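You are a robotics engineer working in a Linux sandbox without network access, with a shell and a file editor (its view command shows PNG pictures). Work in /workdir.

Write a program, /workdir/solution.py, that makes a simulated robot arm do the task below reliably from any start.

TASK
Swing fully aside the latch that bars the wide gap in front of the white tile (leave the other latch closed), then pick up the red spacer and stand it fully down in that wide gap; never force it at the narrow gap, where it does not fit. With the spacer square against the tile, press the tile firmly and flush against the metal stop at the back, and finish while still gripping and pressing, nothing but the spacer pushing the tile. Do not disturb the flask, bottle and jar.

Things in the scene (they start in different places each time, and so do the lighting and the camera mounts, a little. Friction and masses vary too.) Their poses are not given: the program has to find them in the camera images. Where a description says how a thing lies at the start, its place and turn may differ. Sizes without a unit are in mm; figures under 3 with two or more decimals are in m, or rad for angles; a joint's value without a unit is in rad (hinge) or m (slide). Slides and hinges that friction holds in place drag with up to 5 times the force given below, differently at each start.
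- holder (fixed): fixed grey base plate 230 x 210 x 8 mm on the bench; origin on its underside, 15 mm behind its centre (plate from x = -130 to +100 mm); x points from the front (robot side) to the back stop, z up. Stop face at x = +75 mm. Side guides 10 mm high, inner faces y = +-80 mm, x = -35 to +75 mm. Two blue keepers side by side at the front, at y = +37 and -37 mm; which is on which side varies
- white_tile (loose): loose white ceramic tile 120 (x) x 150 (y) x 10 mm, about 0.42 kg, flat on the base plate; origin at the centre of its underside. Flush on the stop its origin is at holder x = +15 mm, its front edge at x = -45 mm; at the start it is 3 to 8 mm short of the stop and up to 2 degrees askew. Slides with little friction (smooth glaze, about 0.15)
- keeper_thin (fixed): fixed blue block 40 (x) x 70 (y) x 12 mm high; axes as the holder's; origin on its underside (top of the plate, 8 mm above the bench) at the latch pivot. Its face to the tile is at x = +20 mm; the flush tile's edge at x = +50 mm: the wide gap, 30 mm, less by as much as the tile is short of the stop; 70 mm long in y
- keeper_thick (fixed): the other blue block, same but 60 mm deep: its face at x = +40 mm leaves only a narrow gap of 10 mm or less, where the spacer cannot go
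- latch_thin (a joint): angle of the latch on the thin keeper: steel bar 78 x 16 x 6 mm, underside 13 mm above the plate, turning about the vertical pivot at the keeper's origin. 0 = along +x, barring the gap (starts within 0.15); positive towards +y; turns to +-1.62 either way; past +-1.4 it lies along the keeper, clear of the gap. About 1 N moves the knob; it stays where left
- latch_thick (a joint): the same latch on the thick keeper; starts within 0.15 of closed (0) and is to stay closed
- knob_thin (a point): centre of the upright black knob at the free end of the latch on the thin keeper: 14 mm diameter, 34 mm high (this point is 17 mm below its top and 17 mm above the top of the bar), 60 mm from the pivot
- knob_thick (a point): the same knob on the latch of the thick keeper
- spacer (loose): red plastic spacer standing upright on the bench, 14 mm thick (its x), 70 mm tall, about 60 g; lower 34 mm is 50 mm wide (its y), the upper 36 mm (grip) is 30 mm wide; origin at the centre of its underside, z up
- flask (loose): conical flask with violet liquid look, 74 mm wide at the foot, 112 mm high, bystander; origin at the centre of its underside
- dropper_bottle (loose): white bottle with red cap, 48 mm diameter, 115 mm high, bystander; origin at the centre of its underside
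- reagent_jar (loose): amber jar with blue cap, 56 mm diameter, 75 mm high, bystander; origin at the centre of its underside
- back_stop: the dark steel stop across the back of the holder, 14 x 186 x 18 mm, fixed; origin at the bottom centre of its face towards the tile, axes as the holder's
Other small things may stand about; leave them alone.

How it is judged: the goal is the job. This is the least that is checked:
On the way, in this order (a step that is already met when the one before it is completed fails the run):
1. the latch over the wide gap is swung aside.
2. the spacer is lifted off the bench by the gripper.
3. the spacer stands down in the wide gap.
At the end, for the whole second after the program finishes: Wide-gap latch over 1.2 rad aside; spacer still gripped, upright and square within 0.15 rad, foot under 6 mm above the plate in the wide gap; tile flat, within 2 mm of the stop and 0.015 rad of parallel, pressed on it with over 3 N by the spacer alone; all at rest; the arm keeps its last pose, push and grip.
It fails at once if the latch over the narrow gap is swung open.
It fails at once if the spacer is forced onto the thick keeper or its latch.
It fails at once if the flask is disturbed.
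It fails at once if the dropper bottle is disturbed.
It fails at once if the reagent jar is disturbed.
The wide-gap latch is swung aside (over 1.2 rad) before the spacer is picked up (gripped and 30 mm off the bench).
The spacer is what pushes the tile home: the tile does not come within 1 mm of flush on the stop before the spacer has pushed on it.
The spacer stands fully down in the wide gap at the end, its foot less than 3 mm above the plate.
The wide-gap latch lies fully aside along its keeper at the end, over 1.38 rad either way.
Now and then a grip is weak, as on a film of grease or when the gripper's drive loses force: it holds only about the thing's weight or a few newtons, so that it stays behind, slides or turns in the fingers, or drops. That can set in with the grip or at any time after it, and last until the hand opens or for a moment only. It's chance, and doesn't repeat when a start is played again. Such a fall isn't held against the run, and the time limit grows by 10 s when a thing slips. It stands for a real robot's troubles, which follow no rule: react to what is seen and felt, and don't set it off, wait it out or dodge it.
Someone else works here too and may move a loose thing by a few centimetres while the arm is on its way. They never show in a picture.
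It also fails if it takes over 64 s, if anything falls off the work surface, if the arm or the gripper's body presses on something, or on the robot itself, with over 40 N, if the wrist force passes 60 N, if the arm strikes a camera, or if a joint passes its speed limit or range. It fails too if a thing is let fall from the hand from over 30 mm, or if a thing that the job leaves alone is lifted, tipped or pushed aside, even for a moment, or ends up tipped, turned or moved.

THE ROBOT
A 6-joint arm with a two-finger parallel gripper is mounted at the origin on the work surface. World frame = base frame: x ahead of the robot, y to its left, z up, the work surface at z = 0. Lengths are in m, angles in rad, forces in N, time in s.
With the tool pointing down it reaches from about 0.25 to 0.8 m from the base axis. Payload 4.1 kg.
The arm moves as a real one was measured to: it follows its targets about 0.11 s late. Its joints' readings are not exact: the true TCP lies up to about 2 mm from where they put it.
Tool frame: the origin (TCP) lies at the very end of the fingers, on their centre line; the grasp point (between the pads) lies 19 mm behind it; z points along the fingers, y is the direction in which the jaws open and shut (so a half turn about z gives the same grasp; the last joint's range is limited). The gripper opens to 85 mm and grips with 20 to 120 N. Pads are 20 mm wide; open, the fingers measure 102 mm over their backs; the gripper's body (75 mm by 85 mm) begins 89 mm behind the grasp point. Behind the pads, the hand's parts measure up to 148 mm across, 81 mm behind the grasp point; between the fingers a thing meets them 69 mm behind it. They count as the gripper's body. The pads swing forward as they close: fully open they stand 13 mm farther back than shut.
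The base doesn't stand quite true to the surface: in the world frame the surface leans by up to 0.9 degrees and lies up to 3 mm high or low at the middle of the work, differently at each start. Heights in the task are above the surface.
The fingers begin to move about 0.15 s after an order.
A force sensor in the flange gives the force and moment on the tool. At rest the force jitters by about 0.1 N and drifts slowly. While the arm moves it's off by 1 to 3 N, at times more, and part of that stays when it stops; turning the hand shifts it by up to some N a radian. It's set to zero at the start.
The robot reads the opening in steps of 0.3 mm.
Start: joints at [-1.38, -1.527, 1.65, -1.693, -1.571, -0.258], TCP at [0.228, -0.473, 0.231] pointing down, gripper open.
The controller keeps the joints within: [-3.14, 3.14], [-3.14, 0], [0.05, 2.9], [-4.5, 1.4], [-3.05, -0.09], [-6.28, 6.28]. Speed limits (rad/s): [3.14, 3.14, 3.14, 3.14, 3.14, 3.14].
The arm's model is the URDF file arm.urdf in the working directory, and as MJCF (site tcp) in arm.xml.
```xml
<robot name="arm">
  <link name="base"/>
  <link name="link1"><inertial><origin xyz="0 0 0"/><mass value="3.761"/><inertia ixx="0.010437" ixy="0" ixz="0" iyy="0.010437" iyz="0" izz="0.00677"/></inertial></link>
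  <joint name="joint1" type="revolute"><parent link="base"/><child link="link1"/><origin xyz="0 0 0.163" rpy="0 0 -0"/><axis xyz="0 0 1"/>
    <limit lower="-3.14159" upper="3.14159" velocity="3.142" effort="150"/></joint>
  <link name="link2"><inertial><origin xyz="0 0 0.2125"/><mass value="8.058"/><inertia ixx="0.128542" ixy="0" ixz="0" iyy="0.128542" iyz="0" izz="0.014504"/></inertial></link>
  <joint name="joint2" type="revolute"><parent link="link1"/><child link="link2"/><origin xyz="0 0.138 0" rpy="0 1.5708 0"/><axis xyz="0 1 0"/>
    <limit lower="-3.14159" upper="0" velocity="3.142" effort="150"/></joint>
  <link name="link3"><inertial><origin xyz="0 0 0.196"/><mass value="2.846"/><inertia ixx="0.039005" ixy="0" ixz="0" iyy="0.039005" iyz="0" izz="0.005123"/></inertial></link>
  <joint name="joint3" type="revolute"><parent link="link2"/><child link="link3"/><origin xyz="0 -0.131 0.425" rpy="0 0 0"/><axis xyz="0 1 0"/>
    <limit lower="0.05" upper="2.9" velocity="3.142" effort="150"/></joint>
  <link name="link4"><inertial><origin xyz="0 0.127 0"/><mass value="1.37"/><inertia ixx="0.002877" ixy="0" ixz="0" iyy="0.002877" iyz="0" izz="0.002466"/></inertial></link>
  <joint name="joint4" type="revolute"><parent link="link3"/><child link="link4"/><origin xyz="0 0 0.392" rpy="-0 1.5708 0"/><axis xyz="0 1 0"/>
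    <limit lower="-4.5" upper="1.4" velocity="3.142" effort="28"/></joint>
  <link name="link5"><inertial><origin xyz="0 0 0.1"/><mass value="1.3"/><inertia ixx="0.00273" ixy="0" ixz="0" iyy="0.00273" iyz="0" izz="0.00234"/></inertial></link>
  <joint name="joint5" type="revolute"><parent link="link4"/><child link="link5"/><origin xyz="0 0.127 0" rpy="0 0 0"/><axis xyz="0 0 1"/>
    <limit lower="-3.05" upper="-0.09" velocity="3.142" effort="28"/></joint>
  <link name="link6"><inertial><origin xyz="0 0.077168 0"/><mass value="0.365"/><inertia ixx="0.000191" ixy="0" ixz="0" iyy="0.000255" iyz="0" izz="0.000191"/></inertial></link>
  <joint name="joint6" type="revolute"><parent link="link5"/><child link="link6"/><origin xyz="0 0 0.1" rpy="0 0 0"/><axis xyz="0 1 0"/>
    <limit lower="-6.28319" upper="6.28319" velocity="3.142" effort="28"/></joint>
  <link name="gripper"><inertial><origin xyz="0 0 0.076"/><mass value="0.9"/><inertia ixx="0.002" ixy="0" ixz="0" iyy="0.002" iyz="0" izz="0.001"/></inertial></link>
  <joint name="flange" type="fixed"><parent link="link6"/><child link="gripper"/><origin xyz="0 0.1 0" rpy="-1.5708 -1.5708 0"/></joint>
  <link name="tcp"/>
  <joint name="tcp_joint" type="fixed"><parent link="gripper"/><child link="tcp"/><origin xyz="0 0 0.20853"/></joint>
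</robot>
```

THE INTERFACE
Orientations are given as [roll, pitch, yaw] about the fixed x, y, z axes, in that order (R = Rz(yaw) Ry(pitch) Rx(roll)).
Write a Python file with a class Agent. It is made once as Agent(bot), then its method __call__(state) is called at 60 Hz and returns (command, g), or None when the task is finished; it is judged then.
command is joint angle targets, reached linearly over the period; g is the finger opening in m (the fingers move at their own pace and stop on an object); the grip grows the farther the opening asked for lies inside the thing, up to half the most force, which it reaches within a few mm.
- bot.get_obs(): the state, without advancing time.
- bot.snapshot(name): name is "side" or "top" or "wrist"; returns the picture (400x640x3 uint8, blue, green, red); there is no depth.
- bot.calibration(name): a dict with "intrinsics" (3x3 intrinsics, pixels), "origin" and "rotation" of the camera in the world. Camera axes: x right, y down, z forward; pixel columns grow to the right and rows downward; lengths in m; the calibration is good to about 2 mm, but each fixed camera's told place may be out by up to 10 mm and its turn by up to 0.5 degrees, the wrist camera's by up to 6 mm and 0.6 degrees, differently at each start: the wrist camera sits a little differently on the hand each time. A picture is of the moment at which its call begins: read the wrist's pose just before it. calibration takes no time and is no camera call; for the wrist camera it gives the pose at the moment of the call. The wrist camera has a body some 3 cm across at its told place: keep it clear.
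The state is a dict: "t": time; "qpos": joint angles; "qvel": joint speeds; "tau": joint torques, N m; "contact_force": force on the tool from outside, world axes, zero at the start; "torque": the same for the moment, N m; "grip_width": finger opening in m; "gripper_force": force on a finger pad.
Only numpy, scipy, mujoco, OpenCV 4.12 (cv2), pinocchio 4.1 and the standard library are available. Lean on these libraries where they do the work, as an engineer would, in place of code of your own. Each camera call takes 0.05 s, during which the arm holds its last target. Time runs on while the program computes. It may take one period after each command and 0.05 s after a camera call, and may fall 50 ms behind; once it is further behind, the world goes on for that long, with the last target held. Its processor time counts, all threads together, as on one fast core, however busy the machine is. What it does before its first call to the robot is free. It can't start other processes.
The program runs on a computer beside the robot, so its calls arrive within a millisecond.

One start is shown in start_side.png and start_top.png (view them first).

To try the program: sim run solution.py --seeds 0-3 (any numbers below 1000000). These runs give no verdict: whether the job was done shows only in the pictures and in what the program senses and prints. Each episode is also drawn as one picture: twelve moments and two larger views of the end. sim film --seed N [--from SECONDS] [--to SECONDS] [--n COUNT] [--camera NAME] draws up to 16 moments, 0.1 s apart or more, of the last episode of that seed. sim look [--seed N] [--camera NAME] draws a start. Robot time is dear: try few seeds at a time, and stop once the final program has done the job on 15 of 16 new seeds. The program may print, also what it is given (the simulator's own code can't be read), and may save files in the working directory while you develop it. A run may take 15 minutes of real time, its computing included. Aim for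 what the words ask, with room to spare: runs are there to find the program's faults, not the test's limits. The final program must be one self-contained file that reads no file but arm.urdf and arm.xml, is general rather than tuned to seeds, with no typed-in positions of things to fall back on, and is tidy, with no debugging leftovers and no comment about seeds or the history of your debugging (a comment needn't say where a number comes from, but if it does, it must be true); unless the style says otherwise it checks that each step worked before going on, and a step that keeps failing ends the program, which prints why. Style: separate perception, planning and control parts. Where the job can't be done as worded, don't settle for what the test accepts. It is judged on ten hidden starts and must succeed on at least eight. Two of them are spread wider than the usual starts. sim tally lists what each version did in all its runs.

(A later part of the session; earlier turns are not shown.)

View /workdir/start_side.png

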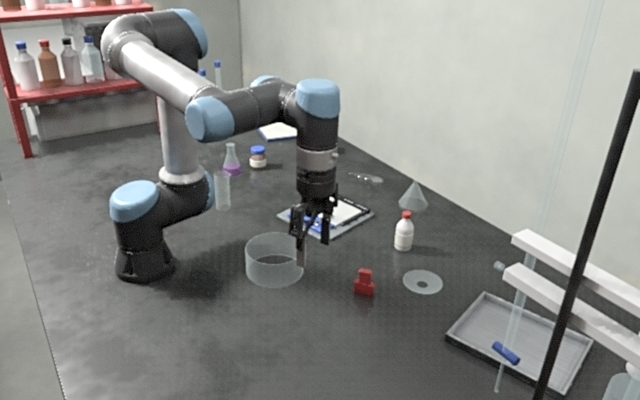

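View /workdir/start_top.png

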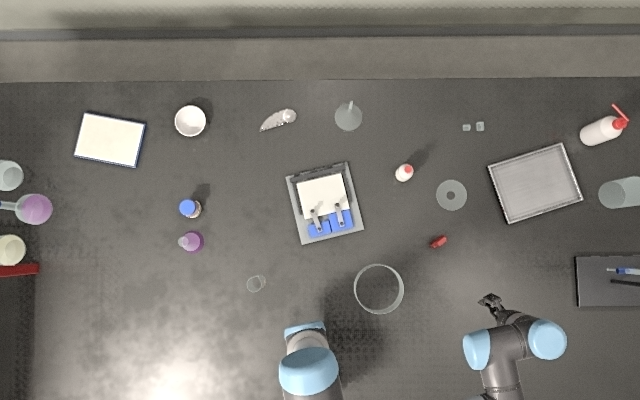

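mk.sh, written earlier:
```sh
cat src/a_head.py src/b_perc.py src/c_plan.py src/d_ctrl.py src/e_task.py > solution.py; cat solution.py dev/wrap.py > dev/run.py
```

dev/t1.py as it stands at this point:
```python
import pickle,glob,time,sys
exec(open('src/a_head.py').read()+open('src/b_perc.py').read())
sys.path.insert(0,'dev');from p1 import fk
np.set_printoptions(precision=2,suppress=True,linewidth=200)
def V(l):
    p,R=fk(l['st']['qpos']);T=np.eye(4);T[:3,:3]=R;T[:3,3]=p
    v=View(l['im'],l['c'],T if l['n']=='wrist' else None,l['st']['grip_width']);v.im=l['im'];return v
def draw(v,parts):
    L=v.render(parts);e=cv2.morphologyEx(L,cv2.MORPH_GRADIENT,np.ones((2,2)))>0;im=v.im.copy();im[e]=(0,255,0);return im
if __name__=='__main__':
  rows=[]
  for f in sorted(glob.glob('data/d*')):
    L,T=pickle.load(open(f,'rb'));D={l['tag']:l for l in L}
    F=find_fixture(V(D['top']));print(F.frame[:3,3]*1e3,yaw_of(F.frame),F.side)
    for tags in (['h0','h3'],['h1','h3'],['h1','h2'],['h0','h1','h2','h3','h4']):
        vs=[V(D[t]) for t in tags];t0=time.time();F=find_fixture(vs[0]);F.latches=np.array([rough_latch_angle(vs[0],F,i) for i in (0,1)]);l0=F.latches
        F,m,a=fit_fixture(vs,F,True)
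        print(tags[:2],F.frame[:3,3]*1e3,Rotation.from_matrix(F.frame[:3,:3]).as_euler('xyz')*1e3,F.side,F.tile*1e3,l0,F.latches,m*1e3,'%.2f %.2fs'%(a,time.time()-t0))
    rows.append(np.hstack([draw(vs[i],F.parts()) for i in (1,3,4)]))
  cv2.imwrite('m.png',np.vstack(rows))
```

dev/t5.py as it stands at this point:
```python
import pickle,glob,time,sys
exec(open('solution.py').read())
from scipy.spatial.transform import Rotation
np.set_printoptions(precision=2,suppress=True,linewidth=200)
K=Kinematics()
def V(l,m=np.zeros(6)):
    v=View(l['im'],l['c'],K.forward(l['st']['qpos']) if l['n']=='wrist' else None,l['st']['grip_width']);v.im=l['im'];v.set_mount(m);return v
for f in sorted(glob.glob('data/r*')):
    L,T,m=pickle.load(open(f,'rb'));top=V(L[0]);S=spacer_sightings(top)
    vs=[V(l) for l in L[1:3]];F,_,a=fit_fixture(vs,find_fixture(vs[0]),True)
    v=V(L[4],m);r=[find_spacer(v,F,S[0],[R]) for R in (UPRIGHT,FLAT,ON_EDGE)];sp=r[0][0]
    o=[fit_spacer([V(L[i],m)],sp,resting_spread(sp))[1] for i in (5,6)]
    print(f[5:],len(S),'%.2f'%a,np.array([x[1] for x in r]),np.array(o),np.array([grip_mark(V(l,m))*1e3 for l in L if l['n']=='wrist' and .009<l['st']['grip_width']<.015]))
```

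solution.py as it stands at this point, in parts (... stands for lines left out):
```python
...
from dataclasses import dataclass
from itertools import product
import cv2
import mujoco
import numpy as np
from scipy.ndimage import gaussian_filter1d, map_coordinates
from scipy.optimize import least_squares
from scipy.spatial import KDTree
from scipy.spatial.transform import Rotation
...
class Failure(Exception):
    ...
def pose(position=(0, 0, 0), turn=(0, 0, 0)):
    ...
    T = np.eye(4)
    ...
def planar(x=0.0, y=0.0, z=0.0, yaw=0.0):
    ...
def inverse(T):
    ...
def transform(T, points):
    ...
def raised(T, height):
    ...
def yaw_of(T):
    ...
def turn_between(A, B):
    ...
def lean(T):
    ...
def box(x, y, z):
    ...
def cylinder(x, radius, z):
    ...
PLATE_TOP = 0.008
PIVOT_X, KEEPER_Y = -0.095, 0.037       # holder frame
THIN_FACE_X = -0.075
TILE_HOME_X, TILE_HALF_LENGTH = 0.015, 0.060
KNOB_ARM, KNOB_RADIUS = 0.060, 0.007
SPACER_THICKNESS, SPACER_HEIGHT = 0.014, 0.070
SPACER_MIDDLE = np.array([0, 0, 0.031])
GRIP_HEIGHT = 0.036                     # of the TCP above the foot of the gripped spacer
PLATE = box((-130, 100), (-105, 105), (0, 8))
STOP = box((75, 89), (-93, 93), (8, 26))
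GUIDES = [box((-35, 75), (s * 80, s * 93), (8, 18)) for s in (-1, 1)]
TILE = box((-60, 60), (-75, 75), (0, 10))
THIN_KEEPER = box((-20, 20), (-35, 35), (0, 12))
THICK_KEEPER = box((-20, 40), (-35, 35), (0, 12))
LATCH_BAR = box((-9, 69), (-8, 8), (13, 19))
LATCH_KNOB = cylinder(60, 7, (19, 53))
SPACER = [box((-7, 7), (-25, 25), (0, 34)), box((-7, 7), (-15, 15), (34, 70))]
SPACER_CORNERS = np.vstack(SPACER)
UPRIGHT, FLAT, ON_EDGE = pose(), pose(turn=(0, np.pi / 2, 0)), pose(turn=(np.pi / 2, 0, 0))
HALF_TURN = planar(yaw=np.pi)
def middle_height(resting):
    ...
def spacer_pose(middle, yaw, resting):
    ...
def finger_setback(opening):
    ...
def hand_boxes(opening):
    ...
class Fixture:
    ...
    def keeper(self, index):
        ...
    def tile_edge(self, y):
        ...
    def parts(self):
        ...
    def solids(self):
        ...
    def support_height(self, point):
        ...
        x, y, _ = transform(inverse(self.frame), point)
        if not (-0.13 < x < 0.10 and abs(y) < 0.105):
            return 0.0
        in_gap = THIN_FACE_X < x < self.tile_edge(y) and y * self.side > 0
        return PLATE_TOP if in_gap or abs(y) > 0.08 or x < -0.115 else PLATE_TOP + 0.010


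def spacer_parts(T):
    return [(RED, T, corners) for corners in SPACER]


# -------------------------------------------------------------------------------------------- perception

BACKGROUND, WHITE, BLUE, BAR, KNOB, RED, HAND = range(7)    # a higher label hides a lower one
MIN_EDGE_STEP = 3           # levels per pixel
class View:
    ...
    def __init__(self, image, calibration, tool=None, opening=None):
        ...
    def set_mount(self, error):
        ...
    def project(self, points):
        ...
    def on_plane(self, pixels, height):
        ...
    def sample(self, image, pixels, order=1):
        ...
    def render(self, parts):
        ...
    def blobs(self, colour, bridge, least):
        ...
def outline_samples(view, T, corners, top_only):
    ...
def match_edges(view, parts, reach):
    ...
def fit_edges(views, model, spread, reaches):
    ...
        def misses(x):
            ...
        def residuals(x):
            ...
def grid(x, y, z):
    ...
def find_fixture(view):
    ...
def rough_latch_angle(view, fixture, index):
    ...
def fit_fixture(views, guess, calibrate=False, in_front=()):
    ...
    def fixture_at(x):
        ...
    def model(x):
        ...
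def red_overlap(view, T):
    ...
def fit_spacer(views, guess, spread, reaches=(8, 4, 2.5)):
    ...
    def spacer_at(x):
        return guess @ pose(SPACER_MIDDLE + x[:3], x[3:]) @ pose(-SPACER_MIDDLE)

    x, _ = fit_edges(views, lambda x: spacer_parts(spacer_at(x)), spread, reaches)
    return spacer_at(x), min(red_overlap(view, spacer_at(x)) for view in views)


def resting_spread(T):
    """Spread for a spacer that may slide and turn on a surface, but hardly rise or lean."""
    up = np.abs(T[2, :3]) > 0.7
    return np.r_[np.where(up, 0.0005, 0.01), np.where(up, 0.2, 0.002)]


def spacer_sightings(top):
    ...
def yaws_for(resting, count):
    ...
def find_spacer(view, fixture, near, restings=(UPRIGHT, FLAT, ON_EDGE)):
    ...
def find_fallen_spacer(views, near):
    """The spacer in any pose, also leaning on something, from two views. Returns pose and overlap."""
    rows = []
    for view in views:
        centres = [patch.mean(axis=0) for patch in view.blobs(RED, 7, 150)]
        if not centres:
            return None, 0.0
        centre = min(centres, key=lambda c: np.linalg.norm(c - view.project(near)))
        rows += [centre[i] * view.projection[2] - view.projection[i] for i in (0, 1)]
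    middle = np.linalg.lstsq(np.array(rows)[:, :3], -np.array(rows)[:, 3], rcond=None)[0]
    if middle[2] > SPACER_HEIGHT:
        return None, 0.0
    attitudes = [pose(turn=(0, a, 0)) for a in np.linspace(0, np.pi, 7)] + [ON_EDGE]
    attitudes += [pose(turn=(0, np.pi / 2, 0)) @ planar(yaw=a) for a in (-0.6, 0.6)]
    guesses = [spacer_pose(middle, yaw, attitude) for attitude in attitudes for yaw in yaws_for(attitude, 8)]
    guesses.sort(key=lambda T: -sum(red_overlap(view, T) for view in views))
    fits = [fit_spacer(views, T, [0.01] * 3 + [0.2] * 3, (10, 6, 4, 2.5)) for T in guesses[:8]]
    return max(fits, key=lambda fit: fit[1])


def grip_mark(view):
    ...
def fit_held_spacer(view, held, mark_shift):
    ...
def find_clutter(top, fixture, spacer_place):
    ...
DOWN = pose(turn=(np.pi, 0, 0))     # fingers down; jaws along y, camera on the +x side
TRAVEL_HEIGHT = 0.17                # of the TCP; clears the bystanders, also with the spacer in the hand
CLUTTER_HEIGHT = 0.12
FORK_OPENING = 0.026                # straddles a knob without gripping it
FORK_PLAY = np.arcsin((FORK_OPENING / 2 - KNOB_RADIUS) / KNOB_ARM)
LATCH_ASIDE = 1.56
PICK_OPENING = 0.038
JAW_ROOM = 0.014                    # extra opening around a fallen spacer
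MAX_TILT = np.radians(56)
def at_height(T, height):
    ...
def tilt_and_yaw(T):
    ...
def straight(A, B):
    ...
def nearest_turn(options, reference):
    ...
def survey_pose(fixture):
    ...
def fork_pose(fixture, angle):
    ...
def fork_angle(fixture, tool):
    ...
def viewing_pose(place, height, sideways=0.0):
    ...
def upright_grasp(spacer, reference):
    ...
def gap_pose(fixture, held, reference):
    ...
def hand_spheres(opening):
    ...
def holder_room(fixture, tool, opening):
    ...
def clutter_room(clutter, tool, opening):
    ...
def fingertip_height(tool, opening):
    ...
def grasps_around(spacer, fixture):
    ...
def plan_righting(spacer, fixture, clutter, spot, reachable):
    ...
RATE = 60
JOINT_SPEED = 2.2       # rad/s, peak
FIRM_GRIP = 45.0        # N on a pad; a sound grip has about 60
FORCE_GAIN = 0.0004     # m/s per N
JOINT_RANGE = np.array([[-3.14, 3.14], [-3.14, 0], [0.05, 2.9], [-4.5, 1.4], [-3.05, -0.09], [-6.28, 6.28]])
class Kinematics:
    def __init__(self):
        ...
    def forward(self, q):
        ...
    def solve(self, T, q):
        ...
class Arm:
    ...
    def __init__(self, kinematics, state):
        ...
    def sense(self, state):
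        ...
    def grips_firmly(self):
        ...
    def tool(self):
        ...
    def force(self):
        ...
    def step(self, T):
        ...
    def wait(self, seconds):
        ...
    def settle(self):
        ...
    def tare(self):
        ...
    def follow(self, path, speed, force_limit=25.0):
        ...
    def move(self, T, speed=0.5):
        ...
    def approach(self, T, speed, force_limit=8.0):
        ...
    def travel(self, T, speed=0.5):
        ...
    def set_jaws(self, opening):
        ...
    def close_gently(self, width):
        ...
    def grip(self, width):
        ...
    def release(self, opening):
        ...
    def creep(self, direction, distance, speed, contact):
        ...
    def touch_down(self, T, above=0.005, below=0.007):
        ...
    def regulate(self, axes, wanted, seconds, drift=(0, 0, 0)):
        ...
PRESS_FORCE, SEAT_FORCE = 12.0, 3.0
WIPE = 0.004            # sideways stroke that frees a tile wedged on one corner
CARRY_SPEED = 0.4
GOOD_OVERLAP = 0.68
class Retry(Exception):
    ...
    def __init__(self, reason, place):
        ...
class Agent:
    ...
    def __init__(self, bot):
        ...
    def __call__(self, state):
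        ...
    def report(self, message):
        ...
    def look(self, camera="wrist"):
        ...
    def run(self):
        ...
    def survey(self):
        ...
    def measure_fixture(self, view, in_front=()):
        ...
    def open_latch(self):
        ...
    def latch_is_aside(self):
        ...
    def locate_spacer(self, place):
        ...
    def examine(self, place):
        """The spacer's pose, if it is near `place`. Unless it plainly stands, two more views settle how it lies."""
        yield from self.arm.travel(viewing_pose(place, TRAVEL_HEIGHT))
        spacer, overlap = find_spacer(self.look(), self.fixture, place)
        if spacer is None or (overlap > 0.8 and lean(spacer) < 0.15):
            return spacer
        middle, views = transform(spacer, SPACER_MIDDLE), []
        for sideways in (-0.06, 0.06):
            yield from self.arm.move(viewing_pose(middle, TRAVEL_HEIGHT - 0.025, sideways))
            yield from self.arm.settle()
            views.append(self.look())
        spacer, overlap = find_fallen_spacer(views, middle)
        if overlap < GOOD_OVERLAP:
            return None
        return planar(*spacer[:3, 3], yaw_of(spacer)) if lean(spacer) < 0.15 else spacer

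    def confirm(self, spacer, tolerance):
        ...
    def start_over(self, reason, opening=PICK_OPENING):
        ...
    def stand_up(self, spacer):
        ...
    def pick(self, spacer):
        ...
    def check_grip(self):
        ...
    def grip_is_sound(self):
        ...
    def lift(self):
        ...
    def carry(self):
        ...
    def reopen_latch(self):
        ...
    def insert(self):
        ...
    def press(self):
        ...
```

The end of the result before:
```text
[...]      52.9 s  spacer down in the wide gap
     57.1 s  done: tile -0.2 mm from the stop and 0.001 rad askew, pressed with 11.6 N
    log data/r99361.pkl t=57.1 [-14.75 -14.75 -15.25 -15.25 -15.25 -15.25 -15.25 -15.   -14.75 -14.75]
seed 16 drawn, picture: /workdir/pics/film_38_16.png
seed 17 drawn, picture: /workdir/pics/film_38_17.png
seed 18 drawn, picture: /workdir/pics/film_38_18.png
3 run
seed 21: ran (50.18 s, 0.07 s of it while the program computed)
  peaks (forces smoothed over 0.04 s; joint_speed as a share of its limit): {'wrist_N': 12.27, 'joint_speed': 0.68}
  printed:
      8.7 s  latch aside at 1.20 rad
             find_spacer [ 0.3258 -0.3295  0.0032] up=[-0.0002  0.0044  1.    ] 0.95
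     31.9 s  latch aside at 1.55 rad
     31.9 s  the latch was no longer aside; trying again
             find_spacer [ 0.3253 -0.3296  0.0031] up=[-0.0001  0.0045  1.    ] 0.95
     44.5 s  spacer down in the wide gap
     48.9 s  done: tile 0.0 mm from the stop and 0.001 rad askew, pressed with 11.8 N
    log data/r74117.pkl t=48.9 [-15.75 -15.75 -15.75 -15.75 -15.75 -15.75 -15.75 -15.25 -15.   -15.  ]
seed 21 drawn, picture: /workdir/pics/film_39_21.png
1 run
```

```bash
cd /workdir; python - <<'E'
def sub(s,a,b):
    assert a in s,a
    return s.replace(a,b)
s=open('src/b_perc.py').read()
s=sub(s,'''    return max(fits, key=lambda fit: fit[1])


def grip_mark''','''    free, free_overlap = max(fits, key=lambda fit: fit[1])
    # Outlines say little about a slight lean, so the spacer is taken to rest on a face if that fits as well.
    level, level_overlap = fit_spacer(views, levelled(free), resting_spread(free, height=0.005))
    return (level, level_overlap) if level_overlap > free_overlap - 0.025 else (free, free_overlap)


def grip_mark''')
s=sub(s,"def resting_spread(T):","def resting_spread(T, height=0.0005):")
s=sub(s,"    up = np.abs(T[2, :3]) > 0.7\n    return np.r_[np.where(up, 0.0005, 0.01)","    up = np.arange(3) == np.argmax(np.abs(T[2, :3]))\n    return np.r_[np.where(up, height, 0.01)")
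open('src/b_perc.py','w').write(s)
s=open('src/a_head.py').read()
s=sub(s,'''def spacer_parts''','''def levelled(spacer):
    """The spacer turned about its middle so that its most nearly vertical axis is vertical."""
    axis = np.argmax(np.abs(spacer[2, :3]))
    turn = Rotation.align_vectors((0, 0, np.sign(spacer[2, axis])), spacer[:3, axis])[0].as_rotvec()
    middle = transform(spacer, SPACER_MIDDLE)
    return pose(middle, turn) @ pose(-middle) @ spacer


def spacer_parts''')
open('src/a_head.py','w').write(s)
s=open('src/e_task.py').read()
s=sub(s,"planar(*spacer[:3, 3], yaw_of(spacer)) if lean","levelled(spacer) if lean")
open('src/e_task.py','w').write(s)
E
sh mk.sh; cat > dev/t9.py <<'E'
exec(open('dev/t5.py').read().split("for f in sorted")[0])
for f in sorted(glob.glob('data/r*')):
    L,T,m=pickle.load(open(f,'rb'))
    for i in range(5,len(L)-1):
        if all(L[j]['n']=='wrist' and abs(K.forward(L[j]['st']['qpos'])[2,3]-.1425)<.003 for j in (i,i+1)):
            vs=[V(L[j],m) for j in (i,i+1)];sp,o=find_fallen_spacer(vs,(vs[0].tool[:3,3]+vs[1].tool[:3,3])/2*[1,1,.1])
            print(f,i,sp[2,:3],transform(sp,SPACER_CORNERS)[:,2].min()*1e3,o)
E
python dev/t9.py; cat dev/run.py dev/drop.py > dev/rund.py; sim run dev/rund.py --seeds 17; cat solution.py
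```

```text
data/r03755.pkl 10 [-0.28 -0.96  0.02] 17.620147562125556 0.9093789607097592
data/r03755.pkl 13 [-0.36 -0.93  0.04] 18.960469406359163 0.8834900731452455
data/r03755.pkl 16 [-0.  1.  0.] 21.410180288113057 0.8264503441494592
data/r22153.pkl 10 [-1. -0. -0.] 2.4759418129011896 0.9484936831875608
data/r30409.pkl 10 [-1. -0. -0.] 0.5072813984803738 0.9502435629784273
data/r71491.pkl 10 [-1. -0.  0.] 19.103431384264436 0.9291553133514986
data/r71739.pkl 10 [-1.  0. -0.] 1.1342056661793973 0.9518385942076147
data/r74014.pkl 10 [-1.  0. -0.] 0.8954940207124519 0.9402579769178547
data/r74014.pkl 21 [0. 0. 1.] 2.3023105668640675 0.7595238095238095
data/r83489.pkl 10 [-1.  0.  0.] 21.39286008522498 0.9185705916813123
data/r83489.pkl 13 [-1.  0. -0.] -0.7400177574621337 0.9232565899232565
data/r83489.pkl 16 [-1. -0.  0.] 0.49650295496408287 0.9363079019073569
data/r92327.pkl 10 [-0.83  0.53 -0.16] 6.6559973140759565 0.9338842975206612
data/r92356.pkl 10 [-1. -0.  0.] 1.1673211587515204 0.955123911587408
data/r99361.pkl 15 [-1.  0.  0.] 4.35573136024674 0.8761829652996845
seed 17: ran (59.15 s, 0.65 s of it while the program computed)
  peaks (forces smoothed over 0.04 s; joint_speed as a share of its limit): {'wrist_N': 12.62, 'joint_speed': 0.69}
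  printed:
      8.8 s  latch aside at 1.50 rad
             find_spacer [ 0.4754 -0.416  -0.0036] up=[ 0.0075 -0.0127  0.9999] 0.96
    inject drop 17.425 [ 0.5614 -0.0715  0.17  ]
     19.0 s  the spacer fell; trying again
             find_spacer [0.5795 0.0245 0.0267] up=[-0.9999  0.0083  0.0121] 0.97
             find_fallen_spacer [0.579  0.0245 0.0283] up=[-1.      0.0002  0.    ] 0.91
     21.3 s  the spacer has to be stood up on the bench first
             plan_righting (array([0.6259, 0.0309, 0.0284]), array([-0.5823, -0.0798, -0.809 ]), array([ 0.4747, -0.4164,  0.0437]), array([ 0.8093, -0.0925, -0.5801]), 0.03)
             find_spacer [ 0.4781 -0.4167 -0.0035] up=[0.0089 0.0109 0.9999] 0.96
     47.0 s  the grip gave way on the way to the gap; trying again
             find_spacer [0.5814 0.0134 0.0097] up=[0.0086 0.0111 0.9999] 0.86
     53.8 s  spacer down in the wide gap
     57.8 s  done: tile -0.2 mm from the stop and 0.002 rad askew, pressed with 11.6 N
    log data/r83489.pkl t=57.8 [-14.5  -14.5  -15.   -15.   -15.   -14.75 -15.   -15.   -15.   -15.   -15.   -15.  ]
seed 17 drawn, picture: /workdir/pics/film_40_17.png
1 run
"""Swing the latch over the wide gap aside, stand the spacer in the gap and press the tile home.

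Parts: geometry (the sizes of things), perception (model fitting to pictures), planning (hand poses),
control (arm and gripper motion) and the task, which checks every step. Poses are 4x4 matrices, in m.
"""
from dataclasses import dataclass
from itertools import product

import cv2
import mujoco
import numpy as np
from scipy.ndimage import gaussian_filter1d, map_coordinates
from scipy.optimize import least_squares
from scipy.spatial import KDTree
from scipy.spatial.transform import Rotation

cv2.setNumThreads(1)


class Failure(Exception):
    """A step cannot be done; the program ends and prints the reason."""


# ---------------------------------------------------------------------------------------------- geometry

def pose(position=(0, 0, 0), turn=(0, 0, 0)):
    """Pose from a position and a rotation vector."""
    T = np.eye(4)
    T[:3, :3] = cv2.Rodrigues(np.array(turn, float))[0]
    T[:3, 3] = position
    return T


def planar(x=0.0, y=0.0, z=0.0, yaw=0.0):
    return pose((x, y, z), (0, 0, yaw))


def inverse(T):
    return np.linalg.inv(T)


def transform(T, points):
    return np.asarray(points) @ T[:3, :3].T + T[:3, 3]


def raised(T, height):
    return planar(z=height) @ T


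def yaw_of(T):
    return np.arctan2(T[1, 0], T[0, 0])


def turn_between(A, B):
    """Rotation vector, in world axes, that takes A's orientation to B's."""
    return Rotation.from_matrix(B[:3, :3] @ A[:3, :3].T).as_rotvec()


def lean(T):
    """Angle between T's z axis and straight up."""
    return np.arccos(np.clip(T[2, 2], -1, 1))


def box(x, y, z):
    """All points with the given coordinates in mm: with two of each, the corners of a box."""
    return np.array(list(product(x, y, z))) / 1000


def cylinder(x, radius, z):
    """Corners of an upright prism at (x, 0) that stands in for a cylinder; sizes in mm."""
    angles = np.linspace(0, 2 * np.pi, 16, endpoint=False)
    return np.array([(x + radius * np.cos(a), radius * np.sin(a), h) for a in angles for h in z]) / 1000


PLATE_TOP = 0.008
PIVOT_X, KEEPER_Y = -0.095, 0.037       # holder frame
THIN_FACE_X = -0.075
TILE_HOME_X, TILE_HALF_LENGTH = 0.015, 0.060
KNOB_ARM, KNOB_RADIUS = 0.060, 0.007
SPACER_THICKNESS, SPACER_HEIGHT = 0.014, 0.070
SPACER_MIDDLE = np.array([0, 0, 0.031])
GRIP_HEIGHT = 0.036                     # of the TCP above the foot of the gripped spacer

PLATE = box((-130, 100), (-105, 105), (0, 8))
STOP = box((75, 89), (-93, 93), (8, 26))
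GUIDES = [box((-35, 75), (s * 80, s * 93), (8, 18)) for s in (-1, 1)]
TILE = box((-60, 60), (-75, 75), (0, 10))
THIN_KEEPER = box((-20, 20), (-35, 35), (0, 12))
THICK_KEEPER = box((-20, 40), (-35, 35), (0, 12))
LATCH_BAR = box((-9, 69), (-8, 8), (13, 19))
LATCH_KNOB = cylinder(60, 7, (19, 53))
SPACER = [box((-7, 7), (-25, 25), (0, 34)), box((-7, 7), (-15, 15), (34, 70))]
SPACER_CORNERS = np.vstack(SPACER)
UPRIGHT, FLAT, ON_EDGE = pose(), pose(turn=(0, np.pi / 2, 0)), pose(turn=(np.pi / 2, 0, 0))
HALF_TURN = planar(yaw=np.pi)


def middle_height(resting):
    """Height of the spacer's middle above what it rests on."""
    return transform(resting, SPACER_MIDDLE)[2] - transform(resting, SPACER_CORNERS)[:, 2].min()


def spacer_pose(middle, yaw, resting):
    return planar(*middle, yaw) @ resting @ pose(-SPACER_MIDDLE)


def finger_setback(opening):
    """How far the finger tips stand behind the TCP: they swing back as they open."""
    return 0.013 * (opening / 0.085) ** 2.5


def hand_boxes(opening):
    """Boxes in the tool frame that cover the hand in the wrist camera's pictures."""
    half, tip = 500 * opening, -1000 * finger_setback(opening)
    fingers = [box((-11, 11), (s * (half - 0.5), s * (half + 9)), (-70 + tip, tip + 1)) for s in (-1, 1)]
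    links = [box((-11, 11), (s * (half - 1), s * (half + 45)), (-120, -62 + tip)) for s in (-1, 1)]
    return fingers + links + [box((-11, 11), (-90, 90), (-140, -92))]


@dataclass
class Fixture:
    """The holder with its tile and latches."""
    frame: np.ndarray       # holder in the world
    side: int               # sign of the thin keeper's y
    tile: np.ndarray        # x, y and yaw of the tile in the holder
    latches: np.ndarray     # angles of the thin and the thick keeper's latch

    def keeper(self, index):
        return self.frame @ planar(PIVOT_X, KEEPER_Y * self.side * (1, -1)[index], PLATE_TOP)

    def tile_edge(self, y):
        """Holder x of the tile's front edge at holder y."""
        return self.tile[0] - TILE_HALF_LENGTH - (y - self.tile[1]) * np.tan(self.tile[2])

    def parts(self):
        """(label, pose, corners) of the visible parts, lowest first."""
        latches = [self.keeper(i) @ planar(yaw=self.latches[i]) for i in (0, 1)]
        return [(WHITE, self.frame @ planar(*self.tile[:2], PLATE_TOP, self.tile[2]), TILE),
                (BLUE, self.keeper(0), THIN_KEEPER), (BLUE, self.keeper(1), THICK_KEEPER),
                *((BAR, T, LATCH_BAR) for T in latches), *((KNOB, T, LATCH_KNOB) for T in latches)]

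    def solids(self):
        """(pose, corners) of everything on the holder that the hand could hit."""
        return [(self.frame, corners) for corners in (PLATE, STOP, *GUIDES)] + [part[1:] for part in self.parts()]

    def support_height(self, point):
        """Height in the holder frame of the surface under a world point: bench, plate or what lies on it."""
        x, y, _ = transform(inverse(self.frame), point)
        if not (-0.13 < x < 0.10 and abs(y) < 0.105):
            return 0.0
        in_gap = THIN_FACE_X < x < self.tile_edge(y) and y * self.side > 0
        return PLATE_TOP if in_gap or abs(y) > 0.08 or x < -0.115 else PLATE_TOP + 0.010


def levelled(spacer):
    """The spacer turned about its middle so that its most nearly vertical axis is vertical."""
    axis = np.argmax(np.abs(spacer[2, :3]))
    turn = Rotation.align_vectors((0, 0, np.sign(spacer[2, axis])), spacer[:3, axis])[0].as_rotvec()
    middle = transform(spacer, SPACER_MIDDLE)
    return pose(middle, turn) @ pose(-middle) @ spacer


def spacer_parts(T):
    return [(RED, T, corners) for corners in SPACER]


# -------------------------------------------------------------------------------------------- perception

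BACKGROUND, WHITE, BLUE, BAR, KNOB, RED, HAND = range(7)    # a higher label hides a lower one
MIN_EDGE_STEP = 3           # levels per pixel


class View:
    """One picture with its camera. For the wrist camera, also the tool pose and the jaw opening."""

    def __init__(self, image, calibration, tool=None, opening=None):
        self.K = np.asarray(calibration["intrinsics"])
        self.told = pose(calibration["origin"], Rotation.from_euler("xyz", calibration["rotation"]).as_rotvec())
        self.tool, self.opening = tool, opening
        self.shape = image.shape[:2]
        b, g, r = cv2.split(image.astype(np.float32))
        self.colour = {WHITE: np.minimum(np.minimum(b, g), r), BLUE: b - (g + r) / 2, RED: r - (b + g) / 2}
        # Colour bleeds over edges, so red ends where it falls to half of the strongest red close by.
        red_level = np.maximum(22, cv2.dilate(self.colour[RED], np.ones((5, 5))) / 2)
        red_hue = (r > 1.2 * np.maximum(b, g)) & (g - b < 0.22 * (r - b))
        self.masks = {BLUE: b - np.maximum(g, r) > 40, RED: red_hue & (self.colour[RED] > red_level)}
        self.set_mount(np.zeros(6))

    def set_mount(self, error):
        """Correct the told camera pose by a shift and a turn in the camera's own axes."""
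        self.camera = self.told @ pose(error[:3], error[3:])
        self.projection = self.K @ inverse(self.camera)[:3]

    def project(self, points):
        p = points @ self.projection[:, :3].T + self.projection[:, 3]
        return p[..., :2] / np.maximum(p[..., 2:], 0.01)

    def on_plane(self, pixels, height):
        """World points at the given height that are seen at the pixels."""
        pixels = np.atleast_2d(pixels)
        rays = np.c_[pixels, np.ones(len(pixels))] @ (self.camera[:3, :3] @ np.linalg.inv(self.K)).T
        return self.camera[:3, 3] + rays * ((height - self.camera[2, 3]) / rays[:, 2:])

    def sample(self, image, pixels, order=1):
        return map_coordinates(image, [pixels[..., 1], pixels[..., 0]], order=order, mode="nearest")

    def render(self, parts):
        """Label image of the parts."""
        if self.tool is not None:
            parts = parts + [(HAND, self.tool, corners) for corners in hand_boxes(self.opening)]
        labels = np.zeros(self.shape, np.uint8)
        for label, T, corners in parts:
            outline = cv2.convexHull(np.round(16 * self.project(transform(T, corners))).astype(np.int32))
            cv2.fillConvexPoly(labels, outline, label, shift=4)
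        return labels

    def blobs(self, colour, bridge, least):
        """Pixel lists of the patches of a colour; breaks up to `bridge` pixels wide are bridged."""
        mask = self.masks[colour]
        count, labels = cv2.connectedComponents(cv2.dilate(mask.astype(np.uint8), np.ones((bridge, bridge))))
        rows, columns = np.nonzero(mask)
        patches = (np.c_[columns, rows][labels[rows, columns] == i] for i in range(1, count))
        return [patch for patch in patches if len(patch) >= least]


def outline_samples(view, T, corners, top_only):
    """Points (part frame) along a convex part's outline, their pixels and outward normals."""
    pixels = view.project(transform(T, corners))
    hull = cv2.convexHull(pixels.astype(np.float32), returnPoints=False).ravel()
    points, normals = [np.zeros((0, 3))], [np.zeros((0, 2))]
    for i, j in zip(hull, np.roll(hull, -1)):
        along = pixels[j] - pixels[i]
        length = np.linalg.norm(along)
        if length < 2 or (top_only and min(corners[[i, j], 2]) < corners[:, 2].max()):
            continue
        count = int(np.clip(length / 3, 1, 25))
        points.append(corners[i] + np.outer((np.arange(count) + 0.5) / count, corners[j] - corners[i]))
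        normals.append(np.tile([along[1] / length, -along[0] / length], (count, 1)))
    points = np.vstack(points)
    return points, view.project(transform(T, points)), np.vstack(normals)


def match_edges(view, parts, reach):
    """Search across the outlines of the parts for their edges in the picture.

    Returns (part index, points, edge pixels, normals) for each part that shows some.
    """
    labels = view.render(parts)
    offsets = np.arange(-reach - 1, reach + 1.01, 0.5)
    matches = []
    for index, (label, T, corners) in enumerate(parts):
        if label == HAND:
            continue
        points, pixels, normals = outline_samples(view, T, corners, top_only=label == WHITE)
        inner, outer = (view.sample(labels, pixels + d * normals, order=0) for d in (-2, 3))
        colour, sign = {BAR: (BLUE, -1), KNOB: (WHITE, -1)}.get(label, (label, 1))
        usable = (inner == label) & ((outer < label) if sign > 0 else (outer == colour))
        usable &= np.all((pixels > reach) & (pixels < np.array(view.shape[::-1]) - reach - 1), axis=1)
        points, pixels, normals = points[usable], pixels[usable], normals[usable]
        if not len(points):
            continue
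        profile = view.sample(view.colour[colour], pixels[:, None] + offsets[:, None] * normals[:, None])
        fall = -2 * sign * gaussian_filter1d(profile, 1.5, axis=1, order=1, mode="nearest")
        inside = fall[:, 1:-1]
        peaks = (inside > MIN_EDGE_STEP) & (inside >= fall[:, :-2]) & (inside >= fall[:, 2:])
        # The spacer's faces differ much in redness, so its outline is the outermost edge, not the strongest.
        merit = np.arange(1, inside.shape[1] + 1) if label == RED else inside
        best, found = 1 + np.argmax(peaks * merit, axis=1), peaks.any(axis=1)
        before, peak, after = (fall[np.arange(len(best)), best + d] for d in (-1, 0, 1))
        shift = offsets[best] + 0.25 * (after - before) / np.maximum(2 * peak - before - after, 1e-6)
        matches.append((index, points[found], (pixels + shift[:, None] * normals)[found], normals[found]))
    return matches


def fit_edges(views, model, spread, reaches):
    """Find the parameters for which model(parameters), a list of parts, lies on the edges in the views.

    The parameters start at zero, and `spread` is how far each is expected to be from there.
    Returns them with the share of edge points that agree.
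    """
    spread = np.asarray(spread, float)
    scaled = np.zeros(len(spread))
    for reach in reaches:
        parts = model(scaled * spread)
< truncated lines 319-864 >
...ed once per period."""

    def __init__(self, bot):
        self.kinematics = Kinematics()
        self.bot = bot
        self.arm = Arm(self.kinematics, bot.get_obs())
        self.start_pose = self.arm.target
        self.mount = np.zeros(6)                # the wrist camera's mounting error
        self.overview = self.fixture = None     # the top camera's first view; the holder
        self.first_stood = None                 # the spacer's pose when first found: a free spot on the bench
        self.held = self.mark = None            # the spacer's pose in the tool, and its grip mark
        self.slipped = False
        self.script = self.run()

    def __call__(self, state):
        self.arm.sense(state)
        try:
            return next(self.script, None)
        except Failure as reason:
            self.report(f"giving up: {reason}")
            return None

    def report(self, message):
        print(f"{self.arm.state['t']:5.1f} s  {message}")

    def look(self, camera="wrist"):
        state, calibration = self.bot.get_obs(), self.bot.calibration(camera)
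        image = self.bot.snapshot(camera)
        if camera != "wrist":
            return View(image, calibration)
        view = View(image, calibration, self.kinematics.forward(state["qpos"]), state["grip_width"])
        view.set_mount(self.mount)
        return view

    def run(self):
        self.overview = self.look("top")
        yield from self.survey()
        yield from self.open_latch()
        place = next(iter(spacer_sightings(self.overview)), None)
        for _ in range(7):
            try:
                spacer = yield from self.locate_spacer(place)
                grasp = upright_grasp(spacer, self.arm.target)
                if lean(spacer) > 0.15 or holder_room(self.fixture, grasp, PICK_OPENING) < 0.002:
                    place = yield from self.stand_up(spacer)
                    continue
                yield from self.pick(spacer)
                yield from self.lift()
                yield from self.carry()
                yield from self.insert()
                yield from self.press()
                return
            except Retry as retry:
                self.report(f"{retry}; trying again")
                place = retry.place
        raise Failure("the spacer could not be placed in several tries")

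    # The holder and its latch

    def survey(self):
        """Measure the holder, and the wrist camera's mounting, from two views a quarter turn apart."""
        rough = find_fixture(self.overview)
        if rough is None:
            raise Failure("the top camera does not show the holder")
        self.arm.opening = FORK_OPENING
        for _ in range(2):
            yield from self.arm.travel(at_height(survey_pose(rough), TRAVEL_HEIGHT))
            first = self.look()
            rough = find_fixture(first) or rough
            yield from self.arm.travel(raised(fork_pose(rough, 0.0), 0.055))
            self.fixture, self.mount, agreement = fit_fixture([first, self.look()], rough, calibrate=True)
            if agreement > 0.7:
                return
        raise Failure("the holder's model does not fit the wrist camera's pictures")

    def measure_fixture(self, view, in_front=()):
        self.fixture, _, agreement = fit_fixture([view], self.fixture, in_front=in_front)
        if agreement < 0.5:
            raise Failure("the holder is not seen where it should be")

    def open_latch(self):
        """Straddle the knob and lead it outwards, away from the other latch."""
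        arm = self.arm
        arm.opening = FORK_OPENING
        for _ in range(3):
            fixture = self.fixture
            start, end = fixture.latches[0], fixture.side * (LATCH_ASIDE + FORK_PLAY)
            yield from arm.travel(raised(fork_pose(fixture, start), 0.03))
            if (yield from arm.approach(fork_pose(fixture, start), 0.06)):
                yield from arm.follow(lambda u: fork_pose(fixture, start + u * (end - start)), 0.12, force_limit=15.0)
                yield from arm.move(fork_pose(fixture, fork_angle(fixture, arm.target) - fixture.side * FORK_PLAY))
            yield from arm.move(raised(arm.target, 0.04))
            if (yield from self.latch_is_aside()):
                self.report(f"latch aside at {self.fixture.latches[0]:.2f} rad")
                return
        raise Failure("the latch does not swing fully aside")

    def latch_is_aside(self):
        yield from self.arm.travel(survey_pose(self.fixture))
        view = self.look()
        self.fixture.latches[0] = rough_latch_angle(view, self.fixture, 0)
        self.measure_fixture(view)
        return self.fixture.side * self.fixture.latches[0] > 1.45

    # Finding the spacer

    def locate_spacer(self, place):
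        """Look around `place`; failing that, move the arm out of the top camera's way and try what that shows."""
        self.arm.opening = PICK_OPENING
        spacer = None if place is None else (yield from self.examine(place))
        for parking, tries in ((at_height(survey_pose(self.fixture), TRAVEL_HEIGHT), 1), (self.start_pose, 3)):
            if spacer is None:
                yield from self.arm.travel(parking)
                sightings = spacer_sightings(self.look("top"))[:tries]
                while spacer is None and sightings:
                    spacer = yield from self.examine(sightings.pop(0))
        if spacer is None:
            raise Failure("the spacer cannot be found")
        if self.first_stood is None:
            self.first_stood = spacer
        return spacer

    def examine(self, place):
        """The spacer's pose, if it is near `place`. Unless it plainly stands, two more views settle how it lies."""
        yield from self.arm.travel(viewing_pose(place, TRAVEL_HEIGHT))
        spacer, overlap = find_spacer(self.look(), self.fixture, place)
        if spacer is None or (overlap > 0.8 and lean(spacer) < 0.15):
            return spacer
        middle, views = transform(spacer, SPACER_MIDDLE), []
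        for sideways in (-0.06, 0.06):
            yield from self.arm.move(viewing_pose(middle, TRAVEL_HEIGHT - 0.025, sideways))
            yield from self.arm.settle()
            views.append(self.look())
        spacer, overlap = find_fallen_spacer(views, middle)
        if overlap < GOOD_OVERLAP:
            return None
        return levelled(spacer) if lean(spacer) < 0.15 else spacer

    def confirm(self, spacer, tolerance):
        """Fresh pose of the standing spacer. Starts over if it has been moved by more than the tolerance."""
        view = self.look()
        fits = [fit_spacer([view], spacer, resting_spread(spacer))]
        if fits[0][1] < 0.8:
            fits.append(find_spacer(view, self.fixture, spacer[:3, 3], [UPRIGHT]))
        seen, overlap = max(fits, key=lambda fit: fit[1])
        if overlap < GOOD_OVERLAP or np.linalg.norm(seen[:2, 3] - spacer[:2, 3]) > tolerance:
            yield from self.start_over("the spacer has moved")
        return seen

    # Handling the spacer

    def start_over(self, reason, opening=PICK_OPENING):
        """Open the hand, withdraw upwards and go back to looking for the spacer."""
        place = self.arm.tool[:3, 3] if self.arm.lost_at is None else self.arm.lost_at
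        yield from self.arm.release(opening)
        yield from self.arm.move(raised(self.arm.target, 0.05))
        raise Retry(reason, place)

    def stand_up(self, spacer):
        """Move a fallen or hemmed-in spacer to the free spot, upright if it can be. Returns where it is then."""
        arm, spot = self.arm, self.first_stood[:3, 3]
        self.report("the spacer has to be stood up on the bench first")
        pick, place, width = plan_righting(spacer, self.fixture, find_clutter(self.overview, self.fixture, spot),
                                           spot, lambda T: self.kinematics.solve(T, arm.q) is not None)
        arm.opening = opening = width + JAW_ROOM
        top = transform(spacer, SPACER_CORNERS)[:, 2].max()
        yield from arm.travel(raised(pick, top + 0.015 - fingertip_height(pick, opening)))
        if (yield from arm.touch_down(pick, above=0.004, below=0.0)):
            yield from arm.move(raised(arm.target, 0.002))
        if not ((yield from arm.close_gently(width)) and (yield from arm.grip(width))):
            yield from self.start_over("no firm grip on the fallen spacer", opening)
        place = place @ inverse(pick) @ arm.target
        yield from arm.move(raised(arm.target, 0.012), 0.08)
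        yield from arm.settle()
        if not arm.grips_firmly:
            yield from self.start_over("the grip on the fallen spacer gave way", opening)
        yield from arm.travel(at_height(place, TRAVEL_HEIGHT))
        if arm.lost_at is not None:
            yield from self.start_over("the spacer fell", opening)
        yield from arm.move(raised(place, 0.015))
        yield from arm.touch_down(place, above=0.007, below=0.009)
        yield from arm.release(opening)
        yield from arm.move(raised(arm.target, 0.07))
        return spot

    def pick(self, spacer):
        """Close the jaws on the standing spacer, looking at it twice more on the way down."""
        arm = self.arm
        yield from arm.travel(raised(upright_grasp(spacer, survey_pose(self.fixture)), 0.05))
        spacer = yield from self.confirm(spacer, tolerance=0.04)
        grasp = upright_grasp(spacer, arm.target)
        yield from arm.move(raised(grasp, 0.044))
        if not (yield from arm.approach(grasp, 0.06)):
            yield from self.start_over("the fingers met something")
        spacer = yield from self.confirm(spacer, tolerance=0.003)
        if not (yield from arm.grip(SPACER_THICKNESS)):
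            yield from self.start_over("the grip is not firm")
        view = self.look()
        squared = view.tool @ inverse(upright_grasp(spacer, view.tool)) @ spacer     # the pads square and centre it
        spacer = fit_spacer([view], squared, [0.001, 0.002, 0.001, 0.001, 0.001, 0.001])[0]
        self.held, self.mark, self.slipped = inverse(view.tool) @ spacer, grip_mark(view), False

    def check_grip(self):
        """Look at and feel the grip, note any slip, and return the view. Starts over if the spacer fell."""
        if self.arm.lost_at is not None:
            yield from self.start_over("the spacer fell")
        view = self.look()
        mark = grip_mark(view)
        if abs(mark - self.mark) > 0.002:
            self.held, self.mark, self.slipped = fit_held_spacer(view, self.held, mark - self.mark), mark, True
        return view

    @property
    def grip_is_sound(self):
        return self.arm.grips_firmly and not self.slipped

    def lift(self):
        """Lift the spacer a little; if the grip gives way, put it back to grip it anew."""
        arm = self.arm
        stood = arm.target @ self.held
        yield from arm.move(raised(arm.target, 0.015), 0.06)
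        yield from arm.settle()
        yield from self.check_grip()
        if not self.grip_is_sound:
            yield from arm.touch_down(stood @ inverse(self.held), above=0.002, below=0.002)
            yield from self.start_over("the grip gave way on lifting")

    def carry(self):
        """Bring the spacer to just above the wide gap, and measure that gap from there."""
        arm = self.arm
        if np.linalg.norm(gap_pose(self.fixture, self.held, arm.target)[:2, 3] - arm.target[:2, 3]) > 0.012:
            goal = gap_pose(self.fixture, self.held, survey_pose(self.fixture))
            for waypoint in (arm.target, goal):
                yield from arm.move(at_height(waypoint, TRAVEL_HEIGHT), CARRY_SPEED)
                if arm.lost_at is not None:
                    yield from self.start_over("the spacer fell")
            yield from arm.settle()
            yield from self.check_grip()
        yield from arm.move(raised(gap_pose(self.fixture, self.held, arm.target), 0.026), CARRY_SPEED)
        yield from arm.settle()
        view = yield from self.check_grip()
        self.measure_fixture(view, spacer_parts(view.tool @ self.held))

    def reopen_latch(self):
        """Put the spacer back on the bench and swing aside a latch that has been knocked."""
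        arm = self.arm
        place = nearest_turn([self.first_stood @ turn @ inverse(self.held) for turn in (UPRIGHT, HALF_TURN)], arm.target)
        yield from arm.travel(raised(place, 0.015), CARRY_SPEED)
        yield from arm.touch_down(place)
        yield from arm.release(PICK_OPENING)
        if not (yield from self.latch_is_aside()):
            yield from self.open_latch()
        raise Retry("the latch was no longer aside", place[:3, 3])

    def insert(self):
        """Lower the spacer into the wide gap until it stands on the plate."""
        arm = self.arm
        if self.fixture.side * self.fixture.latches[0] < 1.39:
            yield from self.reopen_latch()
        goal = gap_pose(self.fixture, self.held, arm.target)
        yield from arm.move(raised(goal, 0.019))
        seated = yield from arm.touch_down(goal)
        yield from arm.settle()
        yield from self.check_grip()
        if not self.grip_is_sound:
            yield from self.start_over("the grip gave way on the way to the gap")
        if not seated:
            yield from self.start_over("the spacer did not come down on the plate")
        self.report("spacer down in the wide gap")

    def press(self):
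        """Push the tile home and keep pressing. Pushed off-centre, it can wedge on its nearer back corner;
        a wipe towards the middle turns the friction round and lets it square up."""
        arm = self.arm
        forward, left, up = self.fixture.frame[:3, :3].T
        yield from arm.move(raised(arm.target, 0.0006))
        yield from arm.settle()
        yield from arm.tare()
        yield from arm.creep(forward, 0.018, 0.008, 5.0)
        for _ in range(2):
            for wipe in (WIPE, 0.0):
                yield from arm.regulate(np.array([forward, -up]), np.array([PRESS_FORCE, SEAT_FORCE]), 1.0,
                                        drift=-self.fixture.side * wipe * left)
            yield from arm.wait(0.2)
            view = yield from self.check_grip()
            self.measure_fixture(view, spacer_parts(view.tool @ self.held))
            push = -(yield from arm.wait(0.1)) @ forward
            short, skew = TILE_HOME_X - self.fixture.tile[0], self.fixture.tile[2]
            if not self.grip_is_sound:
                break
            if short < 0.0018 and abs(skew) < 0.009 and push > PRESS_FORCE / 2:
                self.report(f"done: tile {1000 * short:.1f} mm from the stop and {skew:.3f} rad askew, "
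                            f"pressed with {push:.1f} N")
                return
        reason = "the tile is not flush" if self.grip_is_sound else "the grip gave way while pressing"
        yield from arm.move(pose(-0.003 * forward) @ arm.target)
        yield from arm.settle()
        yield from self.start_over(reason)
```

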